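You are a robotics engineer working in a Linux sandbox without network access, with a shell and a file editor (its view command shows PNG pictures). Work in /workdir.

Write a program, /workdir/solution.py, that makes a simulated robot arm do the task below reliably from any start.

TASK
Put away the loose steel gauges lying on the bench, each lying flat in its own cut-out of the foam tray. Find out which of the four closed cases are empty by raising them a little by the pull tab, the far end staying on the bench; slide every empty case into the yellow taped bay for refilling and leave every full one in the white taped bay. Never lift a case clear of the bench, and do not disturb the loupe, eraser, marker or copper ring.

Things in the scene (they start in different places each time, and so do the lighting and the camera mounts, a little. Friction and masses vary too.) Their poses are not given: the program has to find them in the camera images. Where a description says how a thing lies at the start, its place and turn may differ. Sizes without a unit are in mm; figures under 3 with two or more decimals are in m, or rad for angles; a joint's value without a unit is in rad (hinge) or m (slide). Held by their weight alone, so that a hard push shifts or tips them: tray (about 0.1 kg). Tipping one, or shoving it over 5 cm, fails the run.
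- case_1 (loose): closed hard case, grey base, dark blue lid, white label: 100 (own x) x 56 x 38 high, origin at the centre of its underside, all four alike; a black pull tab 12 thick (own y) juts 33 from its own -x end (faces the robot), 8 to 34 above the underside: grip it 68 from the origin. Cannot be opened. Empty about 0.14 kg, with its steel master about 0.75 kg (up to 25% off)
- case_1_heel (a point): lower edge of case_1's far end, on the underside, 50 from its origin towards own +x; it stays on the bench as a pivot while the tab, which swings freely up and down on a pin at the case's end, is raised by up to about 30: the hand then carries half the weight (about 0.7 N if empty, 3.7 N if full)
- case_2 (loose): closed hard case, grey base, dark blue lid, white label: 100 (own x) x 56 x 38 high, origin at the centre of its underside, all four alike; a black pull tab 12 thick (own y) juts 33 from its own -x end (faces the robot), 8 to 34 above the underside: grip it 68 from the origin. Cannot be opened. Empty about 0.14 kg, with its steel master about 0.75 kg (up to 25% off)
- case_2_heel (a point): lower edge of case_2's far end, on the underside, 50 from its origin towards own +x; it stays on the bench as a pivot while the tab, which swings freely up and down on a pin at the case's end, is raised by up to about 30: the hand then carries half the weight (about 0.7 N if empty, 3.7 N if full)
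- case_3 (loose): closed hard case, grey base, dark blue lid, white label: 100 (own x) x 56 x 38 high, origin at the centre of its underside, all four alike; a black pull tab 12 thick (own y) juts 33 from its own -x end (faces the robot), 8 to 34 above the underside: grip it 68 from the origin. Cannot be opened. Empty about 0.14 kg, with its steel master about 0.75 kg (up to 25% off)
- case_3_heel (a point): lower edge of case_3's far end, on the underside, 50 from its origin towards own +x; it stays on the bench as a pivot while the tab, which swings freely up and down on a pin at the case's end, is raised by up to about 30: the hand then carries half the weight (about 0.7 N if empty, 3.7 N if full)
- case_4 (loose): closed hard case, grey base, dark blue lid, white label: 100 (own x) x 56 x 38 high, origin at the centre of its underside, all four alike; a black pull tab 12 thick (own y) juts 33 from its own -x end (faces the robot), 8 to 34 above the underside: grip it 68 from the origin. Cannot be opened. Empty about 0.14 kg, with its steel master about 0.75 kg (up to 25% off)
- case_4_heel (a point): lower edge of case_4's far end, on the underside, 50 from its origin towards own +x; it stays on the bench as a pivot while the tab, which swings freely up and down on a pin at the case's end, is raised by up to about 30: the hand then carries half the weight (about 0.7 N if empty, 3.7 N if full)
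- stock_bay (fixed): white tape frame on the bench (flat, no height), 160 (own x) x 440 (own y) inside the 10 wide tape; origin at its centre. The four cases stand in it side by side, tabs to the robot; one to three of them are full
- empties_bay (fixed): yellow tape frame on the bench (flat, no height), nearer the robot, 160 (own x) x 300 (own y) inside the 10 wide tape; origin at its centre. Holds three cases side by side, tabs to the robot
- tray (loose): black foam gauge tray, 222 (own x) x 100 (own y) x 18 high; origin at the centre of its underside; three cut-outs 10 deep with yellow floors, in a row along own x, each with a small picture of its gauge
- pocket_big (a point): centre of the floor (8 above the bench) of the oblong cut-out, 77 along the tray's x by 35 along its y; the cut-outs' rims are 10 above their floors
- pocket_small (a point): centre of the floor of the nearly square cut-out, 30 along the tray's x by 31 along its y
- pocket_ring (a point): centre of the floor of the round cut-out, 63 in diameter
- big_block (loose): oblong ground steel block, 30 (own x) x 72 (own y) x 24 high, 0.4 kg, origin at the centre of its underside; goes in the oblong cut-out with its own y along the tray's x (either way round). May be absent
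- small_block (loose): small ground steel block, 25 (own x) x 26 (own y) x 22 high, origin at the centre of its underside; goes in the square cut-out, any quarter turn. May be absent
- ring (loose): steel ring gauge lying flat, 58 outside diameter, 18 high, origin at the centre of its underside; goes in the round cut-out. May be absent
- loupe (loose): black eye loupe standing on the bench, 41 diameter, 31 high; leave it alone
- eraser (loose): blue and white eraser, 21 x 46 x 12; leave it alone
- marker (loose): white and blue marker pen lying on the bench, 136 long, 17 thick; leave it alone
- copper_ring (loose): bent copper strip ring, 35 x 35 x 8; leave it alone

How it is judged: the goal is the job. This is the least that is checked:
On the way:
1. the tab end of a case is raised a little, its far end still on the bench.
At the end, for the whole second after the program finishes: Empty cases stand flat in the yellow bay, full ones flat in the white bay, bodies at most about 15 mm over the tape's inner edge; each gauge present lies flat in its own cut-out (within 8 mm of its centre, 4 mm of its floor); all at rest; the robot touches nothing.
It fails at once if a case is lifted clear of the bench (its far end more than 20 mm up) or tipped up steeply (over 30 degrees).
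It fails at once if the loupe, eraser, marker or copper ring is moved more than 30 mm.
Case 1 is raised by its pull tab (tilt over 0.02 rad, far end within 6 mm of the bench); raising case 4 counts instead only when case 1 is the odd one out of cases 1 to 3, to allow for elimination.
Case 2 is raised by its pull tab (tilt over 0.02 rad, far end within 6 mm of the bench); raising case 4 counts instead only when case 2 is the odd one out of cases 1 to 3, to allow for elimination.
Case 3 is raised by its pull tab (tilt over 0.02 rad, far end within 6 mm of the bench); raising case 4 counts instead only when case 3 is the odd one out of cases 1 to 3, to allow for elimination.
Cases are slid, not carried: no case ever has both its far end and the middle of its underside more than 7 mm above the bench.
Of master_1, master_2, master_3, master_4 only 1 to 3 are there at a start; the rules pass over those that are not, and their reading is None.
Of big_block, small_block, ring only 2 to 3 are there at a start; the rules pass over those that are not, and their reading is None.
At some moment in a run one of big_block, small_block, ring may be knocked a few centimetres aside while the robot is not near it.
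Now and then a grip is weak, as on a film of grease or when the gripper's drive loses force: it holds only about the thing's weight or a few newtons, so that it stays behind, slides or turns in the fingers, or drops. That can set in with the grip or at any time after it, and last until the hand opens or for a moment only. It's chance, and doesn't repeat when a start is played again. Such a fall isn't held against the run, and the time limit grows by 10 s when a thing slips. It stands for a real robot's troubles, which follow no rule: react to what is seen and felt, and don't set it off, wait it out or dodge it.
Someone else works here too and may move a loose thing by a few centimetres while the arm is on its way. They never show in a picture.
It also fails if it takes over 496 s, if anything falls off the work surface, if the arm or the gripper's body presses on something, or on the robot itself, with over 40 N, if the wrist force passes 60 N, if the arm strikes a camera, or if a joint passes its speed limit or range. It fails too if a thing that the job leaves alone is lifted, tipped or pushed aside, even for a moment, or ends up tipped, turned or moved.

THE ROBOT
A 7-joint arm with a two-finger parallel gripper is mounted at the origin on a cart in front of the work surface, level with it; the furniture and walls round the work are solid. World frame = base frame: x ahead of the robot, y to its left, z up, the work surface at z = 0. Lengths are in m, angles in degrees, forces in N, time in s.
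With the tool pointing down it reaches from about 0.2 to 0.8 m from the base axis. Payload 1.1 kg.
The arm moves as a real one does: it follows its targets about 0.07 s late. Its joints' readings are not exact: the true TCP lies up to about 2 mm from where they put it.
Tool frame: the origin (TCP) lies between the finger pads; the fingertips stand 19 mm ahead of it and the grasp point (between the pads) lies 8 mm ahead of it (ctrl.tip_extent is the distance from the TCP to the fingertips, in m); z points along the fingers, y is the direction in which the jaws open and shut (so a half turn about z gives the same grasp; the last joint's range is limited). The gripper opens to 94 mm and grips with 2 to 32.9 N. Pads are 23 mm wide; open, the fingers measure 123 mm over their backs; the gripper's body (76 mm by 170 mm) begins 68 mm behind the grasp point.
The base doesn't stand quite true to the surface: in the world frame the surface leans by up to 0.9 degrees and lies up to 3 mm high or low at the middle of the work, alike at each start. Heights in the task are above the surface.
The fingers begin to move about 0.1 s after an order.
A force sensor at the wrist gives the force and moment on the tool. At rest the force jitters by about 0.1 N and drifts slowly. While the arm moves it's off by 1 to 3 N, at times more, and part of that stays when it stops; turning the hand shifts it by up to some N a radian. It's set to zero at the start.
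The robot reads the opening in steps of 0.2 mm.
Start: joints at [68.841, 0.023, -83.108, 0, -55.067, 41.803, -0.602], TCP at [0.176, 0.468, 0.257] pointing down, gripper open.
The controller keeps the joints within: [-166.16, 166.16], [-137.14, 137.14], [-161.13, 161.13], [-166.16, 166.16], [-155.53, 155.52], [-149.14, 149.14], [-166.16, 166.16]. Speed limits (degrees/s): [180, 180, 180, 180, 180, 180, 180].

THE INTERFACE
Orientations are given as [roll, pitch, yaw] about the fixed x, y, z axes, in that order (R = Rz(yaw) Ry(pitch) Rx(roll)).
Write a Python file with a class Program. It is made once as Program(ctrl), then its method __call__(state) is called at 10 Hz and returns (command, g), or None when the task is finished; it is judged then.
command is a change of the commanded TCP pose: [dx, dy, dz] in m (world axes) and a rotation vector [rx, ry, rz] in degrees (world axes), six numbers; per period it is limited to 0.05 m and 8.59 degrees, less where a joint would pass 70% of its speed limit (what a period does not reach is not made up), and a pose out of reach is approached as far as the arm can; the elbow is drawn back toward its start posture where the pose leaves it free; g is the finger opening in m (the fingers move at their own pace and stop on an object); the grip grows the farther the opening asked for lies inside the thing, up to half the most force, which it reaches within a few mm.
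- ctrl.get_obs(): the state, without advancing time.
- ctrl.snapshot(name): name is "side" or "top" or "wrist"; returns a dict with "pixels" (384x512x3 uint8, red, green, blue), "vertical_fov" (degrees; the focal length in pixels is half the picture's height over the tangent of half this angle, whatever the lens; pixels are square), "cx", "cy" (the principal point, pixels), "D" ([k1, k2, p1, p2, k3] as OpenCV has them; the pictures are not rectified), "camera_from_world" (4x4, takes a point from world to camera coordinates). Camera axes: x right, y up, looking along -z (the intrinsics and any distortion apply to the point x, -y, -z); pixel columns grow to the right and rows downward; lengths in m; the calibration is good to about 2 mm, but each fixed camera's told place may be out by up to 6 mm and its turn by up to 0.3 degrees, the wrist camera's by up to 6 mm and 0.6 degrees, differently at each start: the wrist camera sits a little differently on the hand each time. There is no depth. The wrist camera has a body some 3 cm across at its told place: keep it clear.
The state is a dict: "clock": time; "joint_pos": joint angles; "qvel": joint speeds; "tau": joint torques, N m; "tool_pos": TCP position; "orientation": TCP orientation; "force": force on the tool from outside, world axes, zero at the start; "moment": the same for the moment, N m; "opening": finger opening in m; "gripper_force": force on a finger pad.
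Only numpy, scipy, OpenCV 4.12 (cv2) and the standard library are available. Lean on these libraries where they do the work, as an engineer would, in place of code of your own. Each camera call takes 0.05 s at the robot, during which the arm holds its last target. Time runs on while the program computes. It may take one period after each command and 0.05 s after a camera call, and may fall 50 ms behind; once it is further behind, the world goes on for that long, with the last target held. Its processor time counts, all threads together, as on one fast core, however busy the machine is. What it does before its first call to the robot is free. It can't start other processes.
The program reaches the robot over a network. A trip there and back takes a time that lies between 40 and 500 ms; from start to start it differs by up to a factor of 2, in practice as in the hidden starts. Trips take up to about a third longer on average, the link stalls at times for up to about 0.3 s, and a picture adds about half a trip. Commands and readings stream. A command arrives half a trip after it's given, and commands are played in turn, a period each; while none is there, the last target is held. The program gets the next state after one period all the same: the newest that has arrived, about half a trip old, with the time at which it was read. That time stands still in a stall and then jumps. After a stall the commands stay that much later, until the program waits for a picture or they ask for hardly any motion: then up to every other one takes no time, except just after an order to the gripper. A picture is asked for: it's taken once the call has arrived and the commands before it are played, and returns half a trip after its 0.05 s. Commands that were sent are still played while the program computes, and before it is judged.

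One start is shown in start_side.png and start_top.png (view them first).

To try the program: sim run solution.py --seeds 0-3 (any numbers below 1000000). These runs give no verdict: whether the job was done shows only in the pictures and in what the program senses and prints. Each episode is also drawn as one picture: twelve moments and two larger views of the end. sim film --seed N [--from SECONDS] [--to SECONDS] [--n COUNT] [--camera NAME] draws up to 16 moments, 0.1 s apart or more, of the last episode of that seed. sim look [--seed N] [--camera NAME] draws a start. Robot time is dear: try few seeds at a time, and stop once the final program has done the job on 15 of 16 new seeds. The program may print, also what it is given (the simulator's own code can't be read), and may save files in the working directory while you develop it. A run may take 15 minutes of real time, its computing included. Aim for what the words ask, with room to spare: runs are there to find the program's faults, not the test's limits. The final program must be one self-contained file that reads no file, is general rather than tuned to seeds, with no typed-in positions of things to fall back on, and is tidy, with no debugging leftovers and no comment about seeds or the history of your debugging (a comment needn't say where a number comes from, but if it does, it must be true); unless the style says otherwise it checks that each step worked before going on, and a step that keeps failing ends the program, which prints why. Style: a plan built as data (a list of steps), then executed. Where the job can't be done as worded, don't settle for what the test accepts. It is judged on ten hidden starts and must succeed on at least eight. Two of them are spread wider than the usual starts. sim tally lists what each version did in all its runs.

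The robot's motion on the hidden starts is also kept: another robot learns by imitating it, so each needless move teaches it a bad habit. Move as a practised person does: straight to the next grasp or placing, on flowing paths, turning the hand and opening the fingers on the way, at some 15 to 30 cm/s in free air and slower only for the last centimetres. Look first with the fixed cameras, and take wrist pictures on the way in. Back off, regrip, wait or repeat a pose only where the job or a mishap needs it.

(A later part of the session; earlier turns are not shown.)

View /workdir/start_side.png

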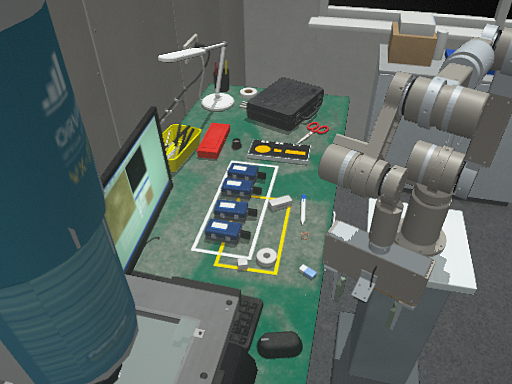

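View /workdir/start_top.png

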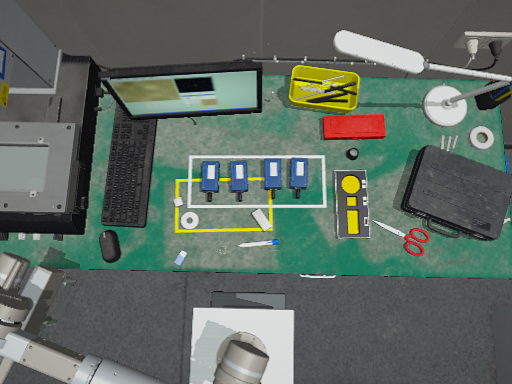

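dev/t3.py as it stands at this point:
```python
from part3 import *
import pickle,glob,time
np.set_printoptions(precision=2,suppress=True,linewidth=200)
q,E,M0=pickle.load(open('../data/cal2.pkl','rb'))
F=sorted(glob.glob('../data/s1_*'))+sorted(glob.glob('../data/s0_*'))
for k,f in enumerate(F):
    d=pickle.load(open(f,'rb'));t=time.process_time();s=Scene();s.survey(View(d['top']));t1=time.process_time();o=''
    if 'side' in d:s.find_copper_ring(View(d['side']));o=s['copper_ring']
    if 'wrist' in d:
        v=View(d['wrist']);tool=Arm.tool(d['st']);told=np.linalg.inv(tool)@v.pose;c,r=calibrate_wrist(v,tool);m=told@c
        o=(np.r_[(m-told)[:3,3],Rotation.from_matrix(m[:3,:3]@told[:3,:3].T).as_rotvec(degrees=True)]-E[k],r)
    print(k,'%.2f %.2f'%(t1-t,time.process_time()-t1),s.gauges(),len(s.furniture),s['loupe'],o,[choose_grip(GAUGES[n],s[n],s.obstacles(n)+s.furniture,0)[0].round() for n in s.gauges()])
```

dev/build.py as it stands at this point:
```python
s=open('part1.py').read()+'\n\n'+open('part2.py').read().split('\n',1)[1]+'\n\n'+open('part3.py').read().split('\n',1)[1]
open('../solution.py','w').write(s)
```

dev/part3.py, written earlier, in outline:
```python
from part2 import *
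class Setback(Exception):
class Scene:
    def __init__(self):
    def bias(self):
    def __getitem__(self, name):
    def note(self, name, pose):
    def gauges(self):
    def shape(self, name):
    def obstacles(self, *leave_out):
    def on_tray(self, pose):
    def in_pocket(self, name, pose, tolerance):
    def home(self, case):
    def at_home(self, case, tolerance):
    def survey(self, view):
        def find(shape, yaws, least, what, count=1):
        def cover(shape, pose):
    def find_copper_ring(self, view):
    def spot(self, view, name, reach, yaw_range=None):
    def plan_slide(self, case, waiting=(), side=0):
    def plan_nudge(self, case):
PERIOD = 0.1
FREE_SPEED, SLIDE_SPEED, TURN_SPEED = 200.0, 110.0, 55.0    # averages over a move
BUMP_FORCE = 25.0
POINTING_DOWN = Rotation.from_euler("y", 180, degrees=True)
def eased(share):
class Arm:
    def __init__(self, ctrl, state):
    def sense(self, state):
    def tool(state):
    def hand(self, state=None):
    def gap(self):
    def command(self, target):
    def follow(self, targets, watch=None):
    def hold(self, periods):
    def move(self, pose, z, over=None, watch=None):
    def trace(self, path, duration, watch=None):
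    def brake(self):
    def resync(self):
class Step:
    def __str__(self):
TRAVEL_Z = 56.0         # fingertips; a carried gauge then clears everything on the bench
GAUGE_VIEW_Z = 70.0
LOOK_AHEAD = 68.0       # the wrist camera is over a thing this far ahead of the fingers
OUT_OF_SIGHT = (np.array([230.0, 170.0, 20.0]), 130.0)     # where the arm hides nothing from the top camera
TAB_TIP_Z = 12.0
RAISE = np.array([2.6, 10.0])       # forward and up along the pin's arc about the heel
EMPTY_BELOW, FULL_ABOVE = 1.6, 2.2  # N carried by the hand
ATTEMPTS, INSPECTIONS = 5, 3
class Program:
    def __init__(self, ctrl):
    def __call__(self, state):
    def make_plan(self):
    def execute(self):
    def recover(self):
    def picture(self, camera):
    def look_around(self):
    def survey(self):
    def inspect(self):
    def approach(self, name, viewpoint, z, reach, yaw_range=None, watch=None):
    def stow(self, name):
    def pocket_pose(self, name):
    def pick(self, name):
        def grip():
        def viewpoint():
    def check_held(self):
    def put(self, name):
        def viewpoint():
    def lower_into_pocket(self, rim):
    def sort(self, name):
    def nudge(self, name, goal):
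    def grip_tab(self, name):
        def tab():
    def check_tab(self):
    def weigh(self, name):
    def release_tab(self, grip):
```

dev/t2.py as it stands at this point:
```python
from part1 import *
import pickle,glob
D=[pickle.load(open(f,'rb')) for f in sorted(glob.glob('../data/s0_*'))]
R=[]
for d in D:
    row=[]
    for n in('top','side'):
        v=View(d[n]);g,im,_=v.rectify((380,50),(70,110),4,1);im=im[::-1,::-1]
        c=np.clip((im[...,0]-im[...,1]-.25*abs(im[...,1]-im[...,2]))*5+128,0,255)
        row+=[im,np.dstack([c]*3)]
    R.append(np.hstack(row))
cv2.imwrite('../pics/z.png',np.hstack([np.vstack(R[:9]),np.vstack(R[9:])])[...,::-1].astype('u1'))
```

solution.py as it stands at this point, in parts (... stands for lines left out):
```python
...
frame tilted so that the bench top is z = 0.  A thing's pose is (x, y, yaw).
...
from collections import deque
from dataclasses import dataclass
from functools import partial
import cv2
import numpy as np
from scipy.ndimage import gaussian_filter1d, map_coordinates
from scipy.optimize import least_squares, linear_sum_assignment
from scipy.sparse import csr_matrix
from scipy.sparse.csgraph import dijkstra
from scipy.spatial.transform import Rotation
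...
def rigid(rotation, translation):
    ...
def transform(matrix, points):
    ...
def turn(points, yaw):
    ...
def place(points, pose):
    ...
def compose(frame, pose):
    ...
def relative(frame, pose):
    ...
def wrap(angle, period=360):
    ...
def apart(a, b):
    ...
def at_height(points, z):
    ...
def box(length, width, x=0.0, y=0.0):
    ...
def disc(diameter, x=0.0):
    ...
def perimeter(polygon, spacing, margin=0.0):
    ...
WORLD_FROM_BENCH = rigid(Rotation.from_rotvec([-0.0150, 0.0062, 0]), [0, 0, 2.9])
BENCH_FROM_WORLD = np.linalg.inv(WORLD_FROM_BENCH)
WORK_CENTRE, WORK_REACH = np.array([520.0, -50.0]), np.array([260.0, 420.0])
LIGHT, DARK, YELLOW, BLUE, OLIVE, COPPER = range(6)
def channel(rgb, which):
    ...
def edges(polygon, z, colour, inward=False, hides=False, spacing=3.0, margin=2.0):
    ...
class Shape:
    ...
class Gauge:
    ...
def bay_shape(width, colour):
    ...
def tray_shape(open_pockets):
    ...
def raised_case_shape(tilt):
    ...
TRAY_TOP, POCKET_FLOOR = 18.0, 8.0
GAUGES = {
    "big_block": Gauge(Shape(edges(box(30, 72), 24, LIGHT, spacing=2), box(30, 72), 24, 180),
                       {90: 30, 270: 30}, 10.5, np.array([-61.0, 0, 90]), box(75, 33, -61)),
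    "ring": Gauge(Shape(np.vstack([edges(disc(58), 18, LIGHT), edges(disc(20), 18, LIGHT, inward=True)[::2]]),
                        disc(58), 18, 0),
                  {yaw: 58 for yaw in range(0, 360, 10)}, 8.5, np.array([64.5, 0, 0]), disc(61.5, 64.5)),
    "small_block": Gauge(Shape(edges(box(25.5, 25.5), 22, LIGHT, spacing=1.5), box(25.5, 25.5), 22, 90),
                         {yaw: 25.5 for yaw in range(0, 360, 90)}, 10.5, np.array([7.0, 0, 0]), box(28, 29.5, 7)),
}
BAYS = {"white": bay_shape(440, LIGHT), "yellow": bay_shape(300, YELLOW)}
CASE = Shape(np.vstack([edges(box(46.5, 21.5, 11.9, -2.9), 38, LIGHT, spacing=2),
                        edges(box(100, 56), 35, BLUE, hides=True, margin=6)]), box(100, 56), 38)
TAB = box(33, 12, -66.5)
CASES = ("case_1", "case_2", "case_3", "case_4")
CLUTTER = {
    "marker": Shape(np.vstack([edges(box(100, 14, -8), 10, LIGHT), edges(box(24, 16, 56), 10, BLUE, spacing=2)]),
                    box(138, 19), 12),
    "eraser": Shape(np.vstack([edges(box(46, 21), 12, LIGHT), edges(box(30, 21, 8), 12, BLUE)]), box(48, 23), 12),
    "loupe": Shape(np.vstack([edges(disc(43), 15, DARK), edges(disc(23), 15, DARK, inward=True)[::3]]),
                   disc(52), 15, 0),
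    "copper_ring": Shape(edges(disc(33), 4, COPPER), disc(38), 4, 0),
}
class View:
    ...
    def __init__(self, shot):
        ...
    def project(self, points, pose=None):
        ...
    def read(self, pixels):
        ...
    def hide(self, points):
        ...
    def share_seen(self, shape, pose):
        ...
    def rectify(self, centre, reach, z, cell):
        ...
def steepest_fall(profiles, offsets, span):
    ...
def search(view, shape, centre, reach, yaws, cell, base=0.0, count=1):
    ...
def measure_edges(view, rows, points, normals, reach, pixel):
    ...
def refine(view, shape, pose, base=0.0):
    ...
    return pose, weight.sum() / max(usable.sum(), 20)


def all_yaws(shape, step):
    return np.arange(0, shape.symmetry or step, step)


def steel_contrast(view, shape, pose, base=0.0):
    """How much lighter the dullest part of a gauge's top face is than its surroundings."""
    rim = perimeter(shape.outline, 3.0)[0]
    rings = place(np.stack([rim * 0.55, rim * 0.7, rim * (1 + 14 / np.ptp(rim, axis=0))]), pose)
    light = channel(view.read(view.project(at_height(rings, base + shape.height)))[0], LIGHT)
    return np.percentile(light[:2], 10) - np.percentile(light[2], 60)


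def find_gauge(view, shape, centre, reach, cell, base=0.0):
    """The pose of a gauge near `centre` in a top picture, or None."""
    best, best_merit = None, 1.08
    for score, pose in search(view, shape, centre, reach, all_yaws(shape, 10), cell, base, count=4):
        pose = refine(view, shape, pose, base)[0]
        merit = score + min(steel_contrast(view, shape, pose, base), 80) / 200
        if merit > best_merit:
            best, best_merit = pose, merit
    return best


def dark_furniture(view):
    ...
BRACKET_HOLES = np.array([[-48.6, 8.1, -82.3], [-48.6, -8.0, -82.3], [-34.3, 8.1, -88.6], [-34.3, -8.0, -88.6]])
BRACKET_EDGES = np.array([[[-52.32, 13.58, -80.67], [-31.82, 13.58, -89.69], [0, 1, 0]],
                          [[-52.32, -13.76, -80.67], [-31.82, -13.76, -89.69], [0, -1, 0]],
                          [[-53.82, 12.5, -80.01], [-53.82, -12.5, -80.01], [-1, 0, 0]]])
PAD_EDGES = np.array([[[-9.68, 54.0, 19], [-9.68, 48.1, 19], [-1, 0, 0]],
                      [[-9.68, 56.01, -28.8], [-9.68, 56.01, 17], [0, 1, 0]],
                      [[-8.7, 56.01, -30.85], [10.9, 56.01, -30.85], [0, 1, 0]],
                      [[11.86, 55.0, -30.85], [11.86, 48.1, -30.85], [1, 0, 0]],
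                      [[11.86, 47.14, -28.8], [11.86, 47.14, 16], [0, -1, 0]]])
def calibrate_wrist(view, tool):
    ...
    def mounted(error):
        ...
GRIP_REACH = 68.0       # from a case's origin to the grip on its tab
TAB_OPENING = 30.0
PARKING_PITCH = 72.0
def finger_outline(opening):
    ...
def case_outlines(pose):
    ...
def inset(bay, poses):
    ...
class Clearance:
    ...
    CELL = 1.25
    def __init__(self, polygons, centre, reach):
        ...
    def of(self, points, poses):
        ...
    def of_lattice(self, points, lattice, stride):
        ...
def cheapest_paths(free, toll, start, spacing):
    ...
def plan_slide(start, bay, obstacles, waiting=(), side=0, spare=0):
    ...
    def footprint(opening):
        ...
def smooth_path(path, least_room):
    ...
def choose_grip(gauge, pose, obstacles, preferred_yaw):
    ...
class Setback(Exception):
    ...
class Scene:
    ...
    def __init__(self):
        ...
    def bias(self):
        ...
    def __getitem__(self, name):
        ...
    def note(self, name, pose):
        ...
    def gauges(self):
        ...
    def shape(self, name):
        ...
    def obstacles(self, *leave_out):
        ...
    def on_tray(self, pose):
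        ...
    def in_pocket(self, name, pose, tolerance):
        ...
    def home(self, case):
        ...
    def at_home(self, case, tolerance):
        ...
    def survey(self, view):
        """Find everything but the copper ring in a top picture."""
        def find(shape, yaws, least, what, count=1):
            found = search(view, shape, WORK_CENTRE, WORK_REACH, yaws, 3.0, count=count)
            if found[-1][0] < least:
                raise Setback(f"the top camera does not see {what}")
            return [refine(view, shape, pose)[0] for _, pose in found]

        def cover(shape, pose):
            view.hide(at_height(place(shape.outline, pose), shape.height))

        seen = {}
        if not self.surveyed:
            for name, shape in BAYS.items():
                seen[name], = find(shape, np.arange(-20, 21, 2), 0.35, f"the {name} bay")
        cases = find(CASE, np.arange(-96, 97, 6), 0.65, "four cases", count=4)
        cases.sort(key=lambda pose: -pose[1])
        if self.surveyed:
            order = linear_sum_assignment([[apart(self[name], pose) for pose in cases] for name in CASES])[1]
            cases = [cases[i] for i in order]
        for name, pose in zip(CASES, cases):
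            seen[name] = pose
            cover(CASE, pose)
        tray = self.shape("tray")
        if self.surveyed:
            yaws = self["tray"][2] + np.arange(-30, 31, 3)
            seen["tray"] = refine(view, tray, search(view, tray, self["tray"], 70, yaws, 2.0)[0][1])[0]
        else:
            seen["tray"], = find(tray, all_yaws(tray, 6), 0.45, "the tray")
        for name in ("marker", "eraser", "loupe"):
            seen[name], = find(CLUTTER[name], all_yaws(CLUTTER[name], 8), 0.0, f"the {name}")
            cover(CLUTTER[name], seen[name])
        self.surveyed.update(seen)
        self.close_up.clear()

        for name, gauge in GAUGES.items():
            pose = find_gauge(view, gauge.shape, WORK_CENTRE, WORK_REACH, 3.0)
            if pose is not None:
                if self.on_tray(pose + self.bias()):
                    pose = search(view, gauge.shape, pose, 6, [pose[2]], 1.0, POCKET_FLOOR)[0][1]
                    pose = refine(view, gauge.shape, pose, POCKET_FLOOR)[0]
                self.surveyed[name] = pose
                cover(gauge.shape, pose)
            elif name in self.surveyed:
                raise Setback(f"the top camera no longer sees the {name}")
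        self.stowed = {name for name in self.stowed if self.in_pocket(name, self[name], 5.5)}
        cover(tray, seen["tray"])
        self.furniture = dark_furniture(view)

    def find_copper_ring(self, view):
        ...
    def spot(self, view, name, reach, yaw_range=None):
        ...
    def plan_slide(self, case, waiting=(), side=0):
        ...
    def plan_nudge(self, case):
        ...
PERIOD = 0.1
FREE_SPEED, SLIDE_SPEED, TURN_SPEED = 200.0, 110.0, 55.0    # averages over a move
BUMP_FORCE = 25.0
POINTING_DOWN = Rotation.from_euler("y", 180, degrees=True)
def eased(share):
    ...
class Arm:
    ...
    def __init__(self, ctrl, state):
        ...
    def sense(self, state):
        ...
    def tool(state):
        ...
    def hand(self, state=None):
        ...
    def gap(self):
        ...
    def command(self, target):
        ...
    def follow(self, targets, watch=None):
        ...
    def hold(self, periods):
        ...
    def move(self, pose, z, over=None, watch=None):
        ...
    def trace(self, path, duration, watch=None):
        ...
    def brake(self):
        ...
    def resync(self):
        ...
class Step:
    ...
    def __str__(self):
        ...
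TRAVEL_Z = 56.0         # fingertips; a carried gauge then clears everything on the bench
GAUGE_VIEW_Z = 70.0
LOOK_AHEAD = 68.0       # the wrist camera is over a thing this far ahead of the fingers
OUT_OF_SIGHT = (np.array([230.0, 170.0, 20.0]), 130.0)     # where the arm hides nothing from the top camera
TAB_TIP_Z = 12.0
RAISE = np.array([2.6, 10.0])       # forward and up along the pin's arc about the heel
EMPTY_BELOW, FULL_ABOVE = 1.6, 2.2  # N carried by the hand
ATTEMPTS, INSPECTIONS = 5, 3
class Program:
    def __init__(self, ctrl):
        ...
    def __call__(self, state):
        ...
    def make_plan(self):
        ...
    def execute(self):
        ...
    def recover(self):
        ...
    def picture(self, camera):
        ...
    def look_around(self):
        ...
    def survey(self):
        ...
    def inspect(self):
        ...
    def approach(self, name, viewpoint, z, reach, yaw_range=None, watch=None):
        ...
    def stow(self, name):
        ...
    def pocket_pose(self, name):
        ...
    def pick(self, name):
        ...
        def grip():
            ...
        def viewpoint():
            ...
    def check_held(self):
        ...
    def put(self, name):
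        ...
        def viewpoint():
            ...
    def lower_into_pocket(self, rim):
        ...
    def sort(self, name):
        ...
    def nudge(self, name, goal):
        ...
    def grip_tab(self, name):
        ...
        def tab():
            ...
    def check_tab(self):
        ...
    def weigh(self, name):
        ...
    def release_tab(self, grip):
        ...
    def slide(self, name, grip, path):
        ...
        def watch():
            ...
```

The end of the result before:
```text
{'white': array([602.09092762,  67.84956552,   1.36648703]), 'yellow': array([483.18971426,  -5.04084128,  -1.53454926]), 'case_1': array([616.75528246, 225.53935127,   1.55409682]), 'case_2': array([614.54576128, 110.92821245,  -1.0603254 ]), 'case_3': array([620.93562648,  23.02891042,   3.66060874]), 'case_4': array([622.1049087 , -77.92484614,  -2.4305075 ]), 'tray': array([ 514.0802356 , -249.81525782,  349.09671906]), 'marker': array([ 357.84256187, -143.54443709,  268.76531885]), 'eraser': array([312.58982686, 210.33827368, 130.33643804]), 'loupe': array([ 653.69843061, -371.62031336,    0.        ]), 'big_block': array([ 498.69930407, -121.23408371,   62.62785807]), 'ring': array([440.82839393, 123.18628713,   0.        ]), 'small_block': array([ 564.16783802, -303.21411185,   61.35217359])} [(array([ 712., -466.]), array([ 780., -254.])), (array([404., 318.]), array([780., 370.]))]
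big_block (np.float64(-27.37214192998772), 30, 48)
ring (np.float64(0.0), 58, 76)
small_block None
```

```bash
cd /workdir/dev; python3 - <<'E'
s=open('part3.py').read()
a=s.index("        for name, gauge in GAUGES.items():\n            pose = find_gauge");b=s.index("        self.furniture = dark")
s=s[:a]+'''        known = self.gauges()
        for name in known:
            shape = GAUGES[name].shape
            pose = find_gauge(view, shape)
            if pose is None:
                raise Setback(f"the top camera no longer sees the {name}")
            if self.on_tray(pose + self.bias()):
                pose = search(view, shape, pose, 6, [pose[2]], 1.0, POCKET_FLOOR)[0][1]
                pose = refine(view, shape, pose, POCKET_FLOOR)[0]
            self.surveyed[name] = pose
            cover(shape, pose)
        self.stowed = {name for name in self.stowed if self.in_pocket(name, self[name], 5.5)}
        cover(tray, seen["tray"])
        for name, gauge in GAUGES.items():
            pose = None if name in known else find_gauge(view, gauge.shape)
            if pose is not None:
                self.surveyed[name] = pose
                cover(gauge.shape, pose)
'''+s[b:]
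open('part3.py','w').write(s)
s=open('part1.py').read()
s=s.replace('''def find_gauge(view, shape, centre, reach, cell, base=0.0):
    """The pose of a gauge near `centre` in a top picture, or None."""''','''def find_gauge(view, shape):
    """The pose of a gauge in a top picture, or None."""''').replace("search(view, shape, centre, reach, all_yaws(shape, 10), cell, base, count=4)","search(view, shape, WORK_CENTRE, WORK_REACH, all_yaws(shape, 10), 3.0, count=4)").replace("""refine(view, shape, pose, base)[0]
        merit = score + min(steel_contrast(view, shape, pose, base), 80)""","""refine(view, shape, pose)[0]
        merit = score + min(steel_contrast(view, shape, pose), 80)""").replace("def steel_contrast(view, shape, pose, base=0.0)","def steel_contrast(view, shape, pose)").replace("at_height(rings, base + shape.height)","at_height(rings, shape.height)")
open('part1.py','w').write(s)
E
OMP_NUM_THREADS=1 OPENBLAS_NUM_THREADS=1 python3 t3.py | sed 's/np.float64//g' | tail -19
cat > go.sh <<'E'
cd /workdir/dev; python3 build.py; cat ../solution.py tap.txt > logged.py; cd ..; sim run dev/logged.py --seeds $1
E
bash go.sh 0
```

```text
15 0.44 0.04 ['big_block', 'ring'] 2 [ 653.7  -371.62    0.  ] (array([-0.03,  0.01,  0.04, -0.  ,  0.03,  0.02]), 168) [(-27.0), (0.0)]
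16 0.43 0.06 ['ring', 'small_block'] 2 [ 659.07 -359.63    0.  ] (array([-0.09, -0.02,  0.11,  0.05,  0.08,  0.1 ]), 211) [(0.0), (17.0)]
17 0.49 0.10 ['big_block', 'ring', 'small_block'] 2 [ 667.49 -343.09    0.  ] (array([-0.03, -0.01,  0.05,  0.01,  0.02,  0.02]), 216) [(55.0), (0.0), (-34.0)]
18 0.57 0.03 ['big_block', 'ring'] 2 [ 678.15 -370.27    0.  ] [355.98 112.84   0.  ] [(81.0), (0.0)]
19 0.43 0.02 ['big_block', 'ring', 'small_block'] 2 [ 674.92 -410.43    0.  ] [332.13  63.49   0.  ] [(49.0), (0.0), (-24.0)]
20 0.66 0.03 ['big_block', 'small_block'] 2 [ 664.32 -363.49    0.  ] [389.14  92.79   0.  ] [(-1.0), (34.0)]
21 0.62 0.03 ['big_block', 'ring', 'small_block'] 2 [ 659.4  -357.87    0.  ] [359.98 122.52   0.  ] [(52.0), (0.0), (27.0)]
22 0.66 0.03 ['big_block', 'ring', 'small_block'] 2 [ 677.56 -366.87    0.  ] [395.26 133.27   0.  ] [(-11.0), (0.0), (2.0)]
23 0.63 0.03 ['big_block', 'ring', 'small_block'] 2 [ 657.36 -400.48    0.  ] [395.34 109.18   0.  ] [(58.0), (30.0), (-35.0)]
24 0.61 0.03 ['big_block', 'ring'] 2 [ 683.43 -360.47    0.  ] [365.93  31.58   0.  ] [(57.0), (0.0)]
25 0.62 0.03 ['big_block', 'small_block'] 2 [ 678.27 -361.38    0.  ] [341.33  88.75   0.  ] [(13.0), (-38.0)]
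26 0.63 0.03 ['ring', 'small_block'] 2 [ 659.26 -373.48    0.  ] [403.83  98.25   0.  ] [(0.0), (14.0)]
27 0.63 0.03 ['big_block', 'ring', 'small_block'] 2 [ 647.85 -407.58    0.  ] [336.93 111.49   0.  ] [(86.0), (0.0), (30.0)]
28 0.63 0.03 ['big_block', 'ring', 'small_block'] 2 [ 658.03 -343.18    0.  ] [371.9   91.22   0.  ] [(25.0), (0.0), (-11.0)]
29 0.66 0.03 ['big_block', 'ring'] 2 [ 677.7  -385.36    0.  ] [353.64  57.66   0.  ] [(6.0), (0.0)]
30 0.70 0.03 ['big_block', 'small_block'] 2 [ 656.77 -332.62    0.  ] [387.52  81.34   0.  ] [(10.0), (16.0)]
31 0.64 0.02 ['big_block', 'ring'] 2 [ 657.55 -375.31    0.  ] [343.84  96.91   0.  ] [(-31.0), (0.0)]
32 0.59 0.03 ['big_block', 'ring'] 2 [ 655.26 -350.71    0.  ] [396.2   86.71   0.  ] [(-39.0), (0.0)]
33 0.68 0.03 ['big_block', 'small_block'] 2 [ 661.18 -351.73    0.  ] [393.35  97.95   0.  ] [(16.0), (31.0)]
seed 0: ran (94.21 s, 0.89 s of it while the program computed)
  peaks (forces smoothed over 0.04 s; joint_speed as a share of its limit): {'wrist_N': 35.73, 'joint_speed': 0.39}; upsets: ['big_block knocked at 52.8 s']
  printed:
    /workdir/data/r_1799220919098008083.pkl
    7.2 s, stow big_block: the big_block slipped out of the fingers
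    33.8 s, stow small_block: the hand ran into something
    case_4 loads the hand with 3.2 N: full
    case_3 loads the hand with 3.2 N: full
    case_2 loads the hand with 2.8 N: full
    case_1 loads the hand with 1.1 N: empty
    77.5 s, stow small_block: the hand ran into something
    80.9 s, stow small_block: the hand ran into something
    84.2 s, stow small_block: the hand ran into something
    87.8 s, stow small_block: the hand ran into something
    91.5 s, stow small_block: the hand ran into something
    Stopped: 'stow small_block' failed 5 times.
seed 0 drawn, picture: /workdir/pics/film_36_0.png
1 run
```

View /workdir/pics/film_36_0.png

```bash
cd /workdir/dev; cat > show.py <<'E'
from part3 import *
import pickle,glob,sys
np.set_printoptions(precision=1,suppress=True,linewidth=200)
f=sys.argv[1];f=f if f.startswith('/') else sorted(glob.glob('../data/r_*'))[int(f)]
L=pickle.load(open(f,'rb'))
if len(sys.argv)>3:
    for st,t,o,h in L['st']:
        if float(sys.argv[2])<=st['clock']<=float(sys.argv[3]):print('%.2f'%st['clock'],t,h,'g %.0f %.1f gf %.1f'%(o,st['opening']*1e3,st['gripper_force']),st['force'])
    sys.exit()
ims=[];sc=Scene()
for i,(n,shot,k) in enumerate(L['pics']):
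    im=shot['pixels'].copy();v=View(shot)
    for e in L['ev']:
        if e[1]==i:
            _,_,name,r,ex,p,v.pose,sc.stowed,clear=e;sh=sc.shape(name);base=8 if name in GAUGES and p[1]<-200 and name in sc.stowed else 0
            for u in v.project(at_height(place(sh.edges[:,:2],p),sh.edges[:,2]+base)):cv2.circle(im,tuple(int(a) for a in np.round(u*8)),6,(255,0,255) if r else (255,0,0),-1,cv2.LINE_AA,3)
            print(i,'%.1f'%L['st'][min(k,len(L['st'])-1)][0]['clock'],name,r,p,p-ex)
    cv2.putText(im,'%d %.1f'%(i,L['st'][min(k,len(L['st'])-1)][0]['clock']),(5,375),0,.7,(255,255,0),2)
    if i>2 or i==0:ims.append(im)
ims=ims[:24];ims+=[ims[0]*0]*(-len(ims)%4)
cv2.imwrite('../pics/z.png',np.vstack([np.hstack(ims[i:i+4]) for i in range(0,len(ims),4)])[...,::-1])
print(L['corr'][1])
E
python3 show.py -1; python3 show.py -1 4 9;echo; python3 show.py -1 31 36
```

View /workdir/pics/z.png

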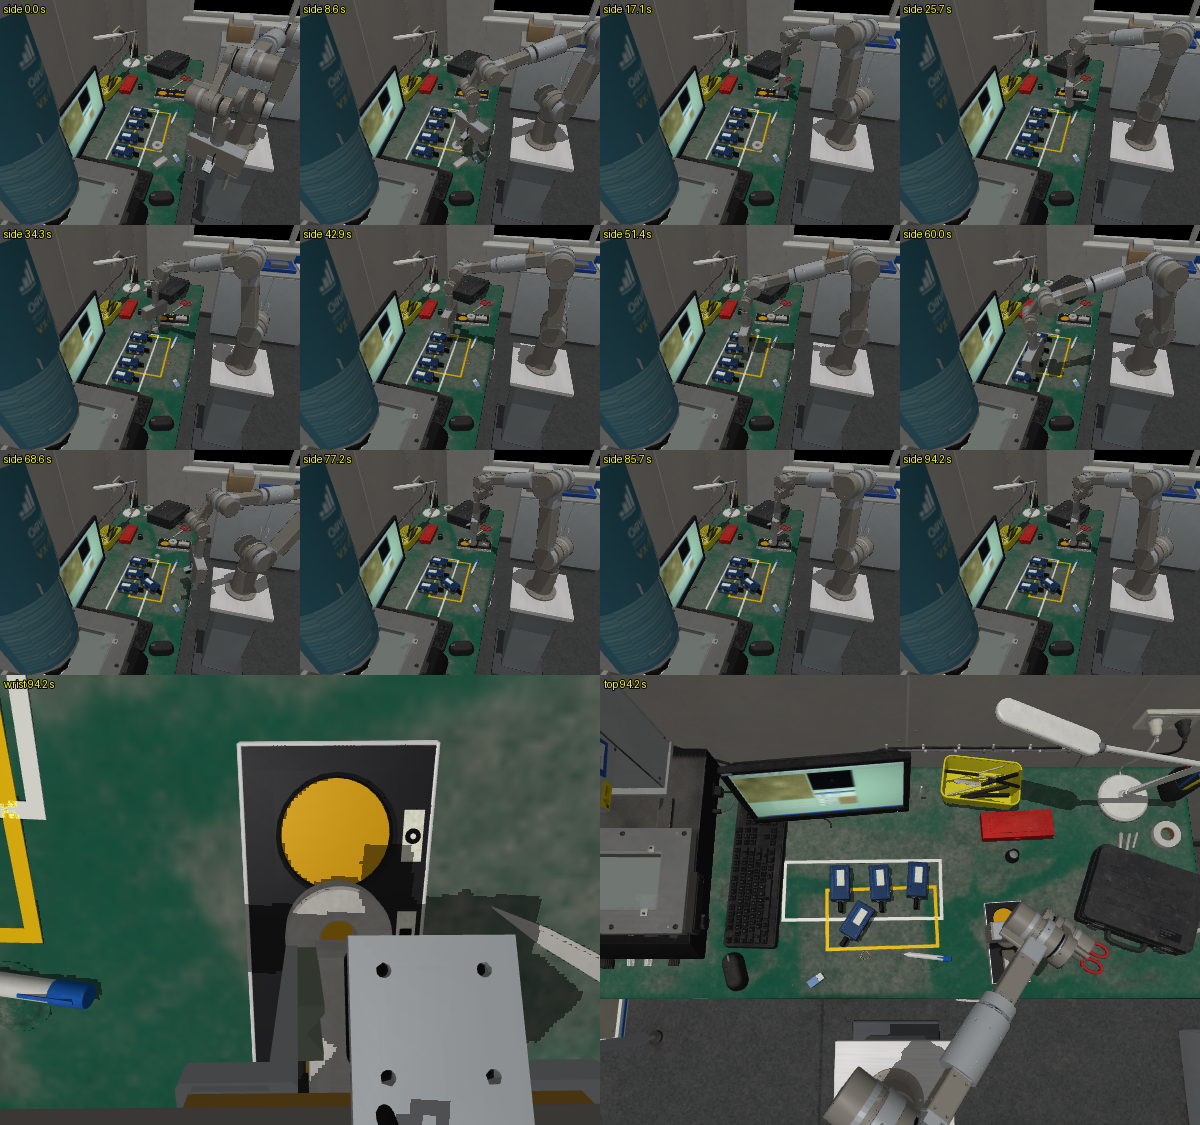

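```text
3 4.3 big_block True [380.9 264.5 145.2] [-4.1 -0.4  0.7]
4 8.4 big_block True [379.4 264.6 145. ] [ 1.3  2.5 -0.3]
5 14.4 tray True [ 434.  -317.4    5.3] [1.8 0.7 0.1]
6 20.9 ring True [419.7 161.5   0. ] [-0.5  0.3  0. ]
7 26.2 tray True [ 433.3 -317.     5.2] [-0.6  0.5 -0. ]
8 31.5 small_block True [ 507.1 -161.6   55.6] [ 2.4  0.1 -0.1]
9 36.1 tray True [ 432.9 -316.3    6.1] [-0.4  0.7  0.9]
10 42.1 case_4 True [589.8 -65.1  -3.3] [0.1 0.7 0.1]
10 42.1 case_3 True [580.6  41.1   4.5] [-0.5  0.7  0. ]
12 47.7 case_3 True [580.5  41.1   4.5] [-0.1  0.   0. ]
12 47.7 case_2 True [580.5 153.6   2.1] [-0.7  0.6  0.7]
12 47.7 case_4 True [591.2 -65.8  -3.3] [ 1.  -0.7  0. ]
14 53.3 case_2 True [580.1 153.8   2.3] [-0.4  0.2  0.1]
14 53.3 case_1 True [576.2 250.7  -1.3] [-1.4  0.9  0.2]
14 53.3 case_3 True [582.   41.    4.3] [ 0.9 -0.2 -0.1]
16 58.9 case_1 True [575.8 250.9  -1.3] [-0.4  0.2 -0. ]
16 58.9 case_2 True [581.3 153.3   2.3] [ 0.9 -1.5  0.2]
18 65.8 case_1 True [474.4 103.6 -31.6] [-0.7 -0.7 -0.2]
20 71.5 small_block True [ 497.8 -158.8   57.6] [ 2.   0.1 -2.4]
21 75.6 tray True [ 425.3 -313.9    3.6] [10.3  0.1  0.3]
22 78.9 tray True [ 416.1 -314.4    3.5] [-9.2 -0.6 -0.1]
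23 82.2 tray True [ 415.9 -314.5    3.5] [-0.1 -0.  -0. ]
24 85.8 tray True [ 416.  -314.5    3.5] [0. 0. 0.]
25 89.4 tray True [ 416.  -314.5    3.5] [ 0.1 -0.  -0. ]
216
4.07 [345.7 209.4  54.6  70. ] [318.3 247.5  56.8  97.7] g 48 47.9 gf 0.0 [ 0.3 -0.7  1.1]
4.13 [345.7 209.4  54.6  70. ] [324.4 239.3  56.3  93.3] g 48 47.9 gf 0.0 [ 0.3 -2.6 -0.4]
4.27 [347.5 212.3  54.6  70. ] [334.4 225.5  55.4  84.3] g 48 47.9 gf 0.0 [ 0.7 -1.1  0.2]
4.92 [352.7 220.4  54.7  70. ] [345.9 209.7  54.5  71. ] g 48 47.9 gf 0.0 [0.1 0.1 0. ]
5.02 [360.2 232.1  54.9  70. ] [345.9 209.7  54.5  70.9] g 48 47.9 gf 0.0 [-0.1 -0.1 -0.1]
5.11 [368.3 244.7  55.   68.8] [346.1 209.5  54.5  70.9] g 48 47.9 gf 0.0 [-0.4 -0.1 -0.2]
5.21 [375.3 255.7  55.1  64.2] [346.3 209.4  54.5  70.3] g 48 47.9 gf 0.0 [-0.1 -0.6  0. ]
5.31 [379.8 262.7  55.2  56.7] [346.5 209.6  54.4  67.3] g 48 47.9 gf 0.0 [ 0.2 -1.4 -1.3]
5.39 [380.9 264.5  55.2  47.1] [350.2 214.4  54.4  67.3] g 48 47.9 gf 0.0 [-0.2  0.8 -0.9]
5.50 [380.9 264.5  55.2  36.7] [358.  225.7  54.6  68.8] g 48 47.9 gf 0.0 [-0.9 -1.   0.1]
5.61 [380.9 264.5  55.2  26.8] [367.2 239.6  54.8  68.1] g 48 47.9 gf 0.0 [0.1 0.7 0.5]
5.71 [380.9 264.5  55.2  18.5] [374.8 251.3  54.9  64.3] g 48 47.9 gf 0.0 [ 1.  -1.   0.9]
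5.82 [380.9 264.5  55.2  12.8] [379.8 259.6  55.1  56.5] g 48 47.9 gf 0.0 [0.6 0.1 0.3]
5.91 [380.9 264.5  55.2  10.5] [381.4 262.7  55.1  49. ] g 48 47.9 gf 0.0 [ 0.4 -0.6  0.1]
6.02 [380.9 264.5  55.2  10.5] [384.9 265.9  55.2  41.7] g 48 47.9 gf 0.0 [0.4 0.7 0.6]
6.12 [380.9 264.5  55.2  10.5] [383.9 265.6  55.2  31.3] g 20 47.9 gf 0.0 [-0.1  0.4 -0.2]
6.21 [380.9 264.5  55.2  10.5] [382.5 265.   55.2  22.2] g 20 47.9 gf 0.0 [-0.4 -0.6 -0. ]
6.32 [380.9 264.5  55.2  10.5] [381.6 264.6  55.2  14.7] g 20 47.9 gf 0.0 [-0.5 -0.3  0.1]
6.41 [380.9 264.5  55.2  10.5] [381.4 264.5  55.3  11.7] g 20 47.9 gf 0.0 [ 0.2  0.  -0.3]
6.47 [380.9 264.5  55.2  14.1] [381.4 264.6  55.3  11.3] g 20 47.9 gf 0.0 [ 0.   0.  -0.1]
6.62 [380.9 264.5  55.2  23.7] [381.4 264.7  55.3  11.3] g 20 43.6 gf 0.0 [0.2 0.2 0.1]
6.71 [380.9 264.5  55.2  36.3] [381.4 264.7  55.3  11.3] g 20 29.9 gf 16.4 [ 0.7 -0.3 -1.3]
6.81 [380.9 263.9  55.2  47.9] [381.4 264.7  55.3  11.3] g 20 29.9 gf 16.4 [ 0.3 -0.1  0.2]
6.92 [380.5 260.8  54.9  55. ] [381.4 264.7  55.3  11.3] g 20 29.9 gf 13.4 [ 0.2 -0.   0.2]
7.02 [379.7 255.1  54.4  56. ] [381.4 264.6  55.3  11.4] g 20 29.9 gf 12.6 [ 1.4  0.6 -1.4]
7.12 [378.7 246.9  53.8  56. ] [377.7 262.   55.3  16. ] g 20 29.9 gf 12.6 [-0.1  0.3 -1.3]
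7.22 [378.1 242.8  53.4  56. ] [378.1 262.1  55.2  29.8] g 20 23.4 gf 0.0 [-0.2  0.8 -0.5]
7.29 [377.9 240.7  53.2  56. ] [380.1 263.3  55.2  41.7] g 20 20.8 gf 0.0 [-0.5 -0.3 -0.4]
7.42 [377.7 239.7  53.2  56. ] [380.2 263.2  55.2  54.9] g 20 20.0 gf 0.0 [-0.4  0.2  0.7]
7.48 [377.7 239.7  53.2  58.3] [380.4 262.2  55.1  58.6] g 48 20.0 gf 0.0 [ 0.1  0.7 -0.4]
7.61 [377.7 239.7  53.2  63.6] [380.2 253.4  54.3  60.5] g 48 20.0 gf 0.0 [ 0.2 -0.1 -0.7]
7.70 [376.3 238.5  53.2  68.6] [378.8 246.4  53.7  58.9] g 48 20.0 gf 0.0 [ 0.1  0.3 -0.8]
7.81 [370.4 233.4  53.5  70. ] [378.3 242.2  53.3  57.8] g 48 20.0 gf 0.0 [ 0.7  0.4 -0.5]
7.91 [361.4 225.5  54.   70. ] [378.1 240.5  53.2  57.3] g 48 20.0 gf 0.0 [0.5 0.4 0.1]
8.02 [351.6 216.9  54.6  70. ] [377.7 240.2  53.1  58.2] g 48 24.4 gf 0.0 [ 0.3 -0.2 -0.2]
8.12 [343.6 210.   55.   70. ] [375.4 238.7  53.1  60.5] g 48 41.6 gf 0.0 [-0.1  0.3 -0.1]
8.19 [339.5 206.4  55.2  70. ] [373.8 237.6  53.2  63.7] g 48 46.7 gf 0.0 [-0.   0.5 -0.1]
8.31 [339.3 206.2  55.2  70. ] [373.3 236.   53.5  72.1] g 48 47.9 gf 0.0 [0.8 0.3 0.6]
8.40 [341.3 209.1  55.2  70. ] [366.7 230.   53.9  74.1] g 48 47.9 gf 0.0 [ 0.2 -0.1  1.1]

31.08 [ 453.5 -142.1  -30.4   70. ] [ 486.8 -258.5   -6.5   75.5] g 44 54.6 gf 16.3 [ 1.3 -1.6 -2. ]
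31.16 [ 450.5 -130.9  -32.7   70. ] [ 482.8 -242.8   -9.8   75.6] g 44 54.6 gf 16.3 [ 0.5 -0.7 -3.1]
31.28 [ 448.9 -124.6  -34.1   70. ] [ 475.7 -215.   -15.6   75.8] g 44 54.6 gf 16.3 [ 0.7  1.3 -4.1]
31.38 [ 448.5 -123.3  -34.3   70. ] [ 470.5 -194.6  -19.8   75.8] g 44 54.6 gf 16.3 [ 0.2 -1.4 -3.5]
31.48 [ 451.4 -125.2  -34.3   70. ] [ 464.8 -172.1  -24.4   75.9] g 44 54.6 gf 16.3 [-0.8 -1.6 -0.9]
32.25 [ 459.6 -130.5  -34.4   70. ] [ 449.7 -122.8  -34.3   72.2] g 44 54.6 gf 16.3 [ 0.9 -1.7 -2.9]
32.33 [ 471.3 -138.2  -34.4   70. ] [ 449.5 -122.8  -34.3   72. ] g 44 54.6 gf 16.3 [ 0.7 -1.7 -2.7]
32.46 [ 484.4 -146.7  -34.4   69.4] [ 449.3 -122.7  -34.3   71.7] g 44 54.6 gf 16.3 [ 0.7 -1.4 -2.4]
32.55 [ 496.1 -154.4  -34.4   65.5] [ 449.3 -122.7  -34.3   71.7] g 44 54.6 gf 16.3 [ 0.6 -1.5 -2. ]
32.65 [ 504.2 -159.7  -34.4   58.6] [ 448.8 -122.6  -34.2   69.4] g 44 54.6 gf 16.3 [ 0.2 -2.1 -2.7]
32.75 [ 507.1 -161.6  -34.4   49.4] [ 456.6 -126.2  -34.    69.2] g 44 54.6 gf 16.3 [ 0.6 -1.1 -1.4]
32.85 [ 507.1 -161.6  -34.4   39.1] [ 470.3 -134.4  -34.1   69.7] g 44 54.6 gf 16.3 [ 0.5 -2.1 -3.1]
32.96 [ 507.1 -161.6  -34.4   29. ] [ 484.4 -143.5  -34.1   68.5] g 44 54.6 gf 16.3 [ 1.6 -2.1 -2.7]
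33.03 [ 507.1 -161.6  -34.4   20.2] [ 493.6 -149.3  -34.1   65.7] g 44 54.6 gf 16.3 [ 0.8 -1.8 -2.4]
33.13 [ 507.1 -161.6  -34.4   13.9] [ 502.5 -155.1  -34.1   59.1] g 44 54.6 gf 16.3 [ 2.4 -1.6 -3.3]
33.24 [ 507.1 -161.6  -34.4   10.7] [ 505.4 -158.   -34.2   49.5] g 44 54.6 gf 16.3 [ 1.3 -1.2 -4.2]
33.36 [ 507.1 -161.6  -34.4   10.5] [ 510.6 -160.8  -34.3   41.8] g 44 54.6 gf 16.3 [ 2.2 -2.3 -1.3]
33.42 [ 507.1 -161.6  -34.4   10.5] [ 510.8 -161.3  -34.3   35.5] g 16 54.6 gf 16.3 [ 1.  -2.  -1.8]
33.54 [ 507.1 -161.6  -34.4   10.5] [ 514.2 -162.9  -34.3   31.9] g 16 55.0 gf 17.8 [-4.5  0.2 34.9]
33.65 [ 507.1 -161.6  -34.4   10.5] [ 519.3 -165.5  -34.3   28.5] g 16 55.6 gf 17.9 [ 0.5 -2.9 35.5]
33.76 [ 507.1 -161.6  -34.4   10.5] [ 522.6 -167.4  -34.4   26.4] g 16 55.8 gf 17.8 [ 3.6 -4.  32.5]
33.81 [ 507.1 -161.6  -34.4   10.5] [ 523.3 -167.7  -34.4   26.3] g 16 55.8 gf 17.7 [ 3.8 -4.5 32.7]
33.95 [ 507.1 -161.6  -34.4   10.5] [ 523.4 -167.8  -34.4   26.3] g 16 55.8 gf 17.7 [ 3.2 -4.4 32.6]
34.05 [ 507.1 -161.6  -34.4   10.5] [ 523.4 -167.8  -34.4   26.3] g 16 55.8 gf 17.7 [ 3.1 -4.4 32.6]
34.12 [ 507.1 -161.6  -34.4   18.1] [ 523.4 -167.8  -34.4   26.3] g 16 55.8 gf 17.7 [ 3.2 -4.4 32.5]
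34.25 [ 507.1 -161.6  -34.4   25.7] [ 523.4 -167.8  -34.4   26.3] g 16 55.8 gf 17.7 [ 3.2 -4.4 32.6]
34.35 [ 507.1 -161.6  -34.4   33.2] [ 523.4 -167.8  -34.4   26.3] g 16 55.8 gf 17.7 [ 3.3 -4.4 32.5]
34.46 [ 507.1 -161.6  -34.4   40.8] [ 523.4 -167.8  -34.4   26.3] g 16 55.8 gf 17.7 [ 3.2 -4.4 32.6]
34.55 [ 507.1 -161.6  -34.4   48.4] [ 523.4 -167.8  -34.4   26.3] g 16 55.8 gf 17.7 [ 3.2 -4.4 32.5]
34.65 [ 507.1 -161.6  -34.4   56. ] [ 522.2 -167.2  -34.4   26.7] g 16 55.8 gf 17.2 [ 5.5 -0.1 21.3]
34.73 [ 505.4 -163.6  -33.9   56. ] [ 515.7 -165.3  -34.4   27.3] g 16 55.8 gf 16.5 [ 2.6 -2.4  3.7]
34.85 [ 500.4 -169.5  -32.4   56. ] [ 507.2 -162.8  -34.4   29.4] g 16 55.8 gf 16.3 [ 0.5 -0.3 -3. ]
34.95 [ 492.4 -179.1  -30.1   56. ] [ 503.6 -161.8  -34.4   34.9] g 16 55.8 gf 16.3 [ 0.5 -1.8 -3.2]
35.05 [ 481.7 -191.9  -26.9   56. ] [ 503.8 -162.1  -34.4   44.1] g 16 55.8 gf 16.3 [ 0.8 -1.9 -3.4]
35.13 [ 469.  -207.2  -23.2   56. ] [ 505.4 -162.7  -34.4   52.5] g 16 55.8 gf 16.3 [ 1.5 -3.3 -1.5]
35.25 [ 454.7 -224.2  -19.    56. ] [ 506.5 -163.2  -33.6   57.4] g 16 55.8 gf 16.3 [ 0.5 -1.4 -2.1]
35.36 [ 439.8 -242.1  -14.6   56. ] [ 503.8 -169.7  -32.    60.2] g 16 55.8 gf 16.3 [ 1.3 -1.4 -1.3]
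35.45 [ 424.8 -260.1  -10.2   56. ] [ 497.1 -178.5  -29.8   60.8] g 16 55.8 gf 16.3 [ 0.4 -2.1 -2.3]
35.56 [ 410.6 -277.1   -6.    56. ] [ 485.5 -192.2  -26.4   60.7] g 16 55.8 gf 16.3 [ 2.3 -2.4 -2.1]
35.66 [ 397.8 -292.3   -2.2   56. ] [ 472.7 -207.6  -22.6   60.8] g 16 55.8 gf 16.3 [ 1.5 -1.2 -2.1]
35.75 [ 387.2 -305.1    0.9   56. ] [ 459.7 -223.3  -18.8   60.8] g 16 55.8 gf 16.3 [ 1.1 -0.1 -3.2]
35.85 [ 379.2 -314.6    3.3   56. ] [ 444.7 -241.4  -14.4   60.9] g 16 55.8 gf 16.3 [ 0.4  0.6 -3.1]
35.92 [ 374.2 -320.6    4.7   56. ] [ 433.4 -255.1  -11.3   61. ] g 16 55.8 gf 16.3 [-0.8 -2.2 -1.6]
```

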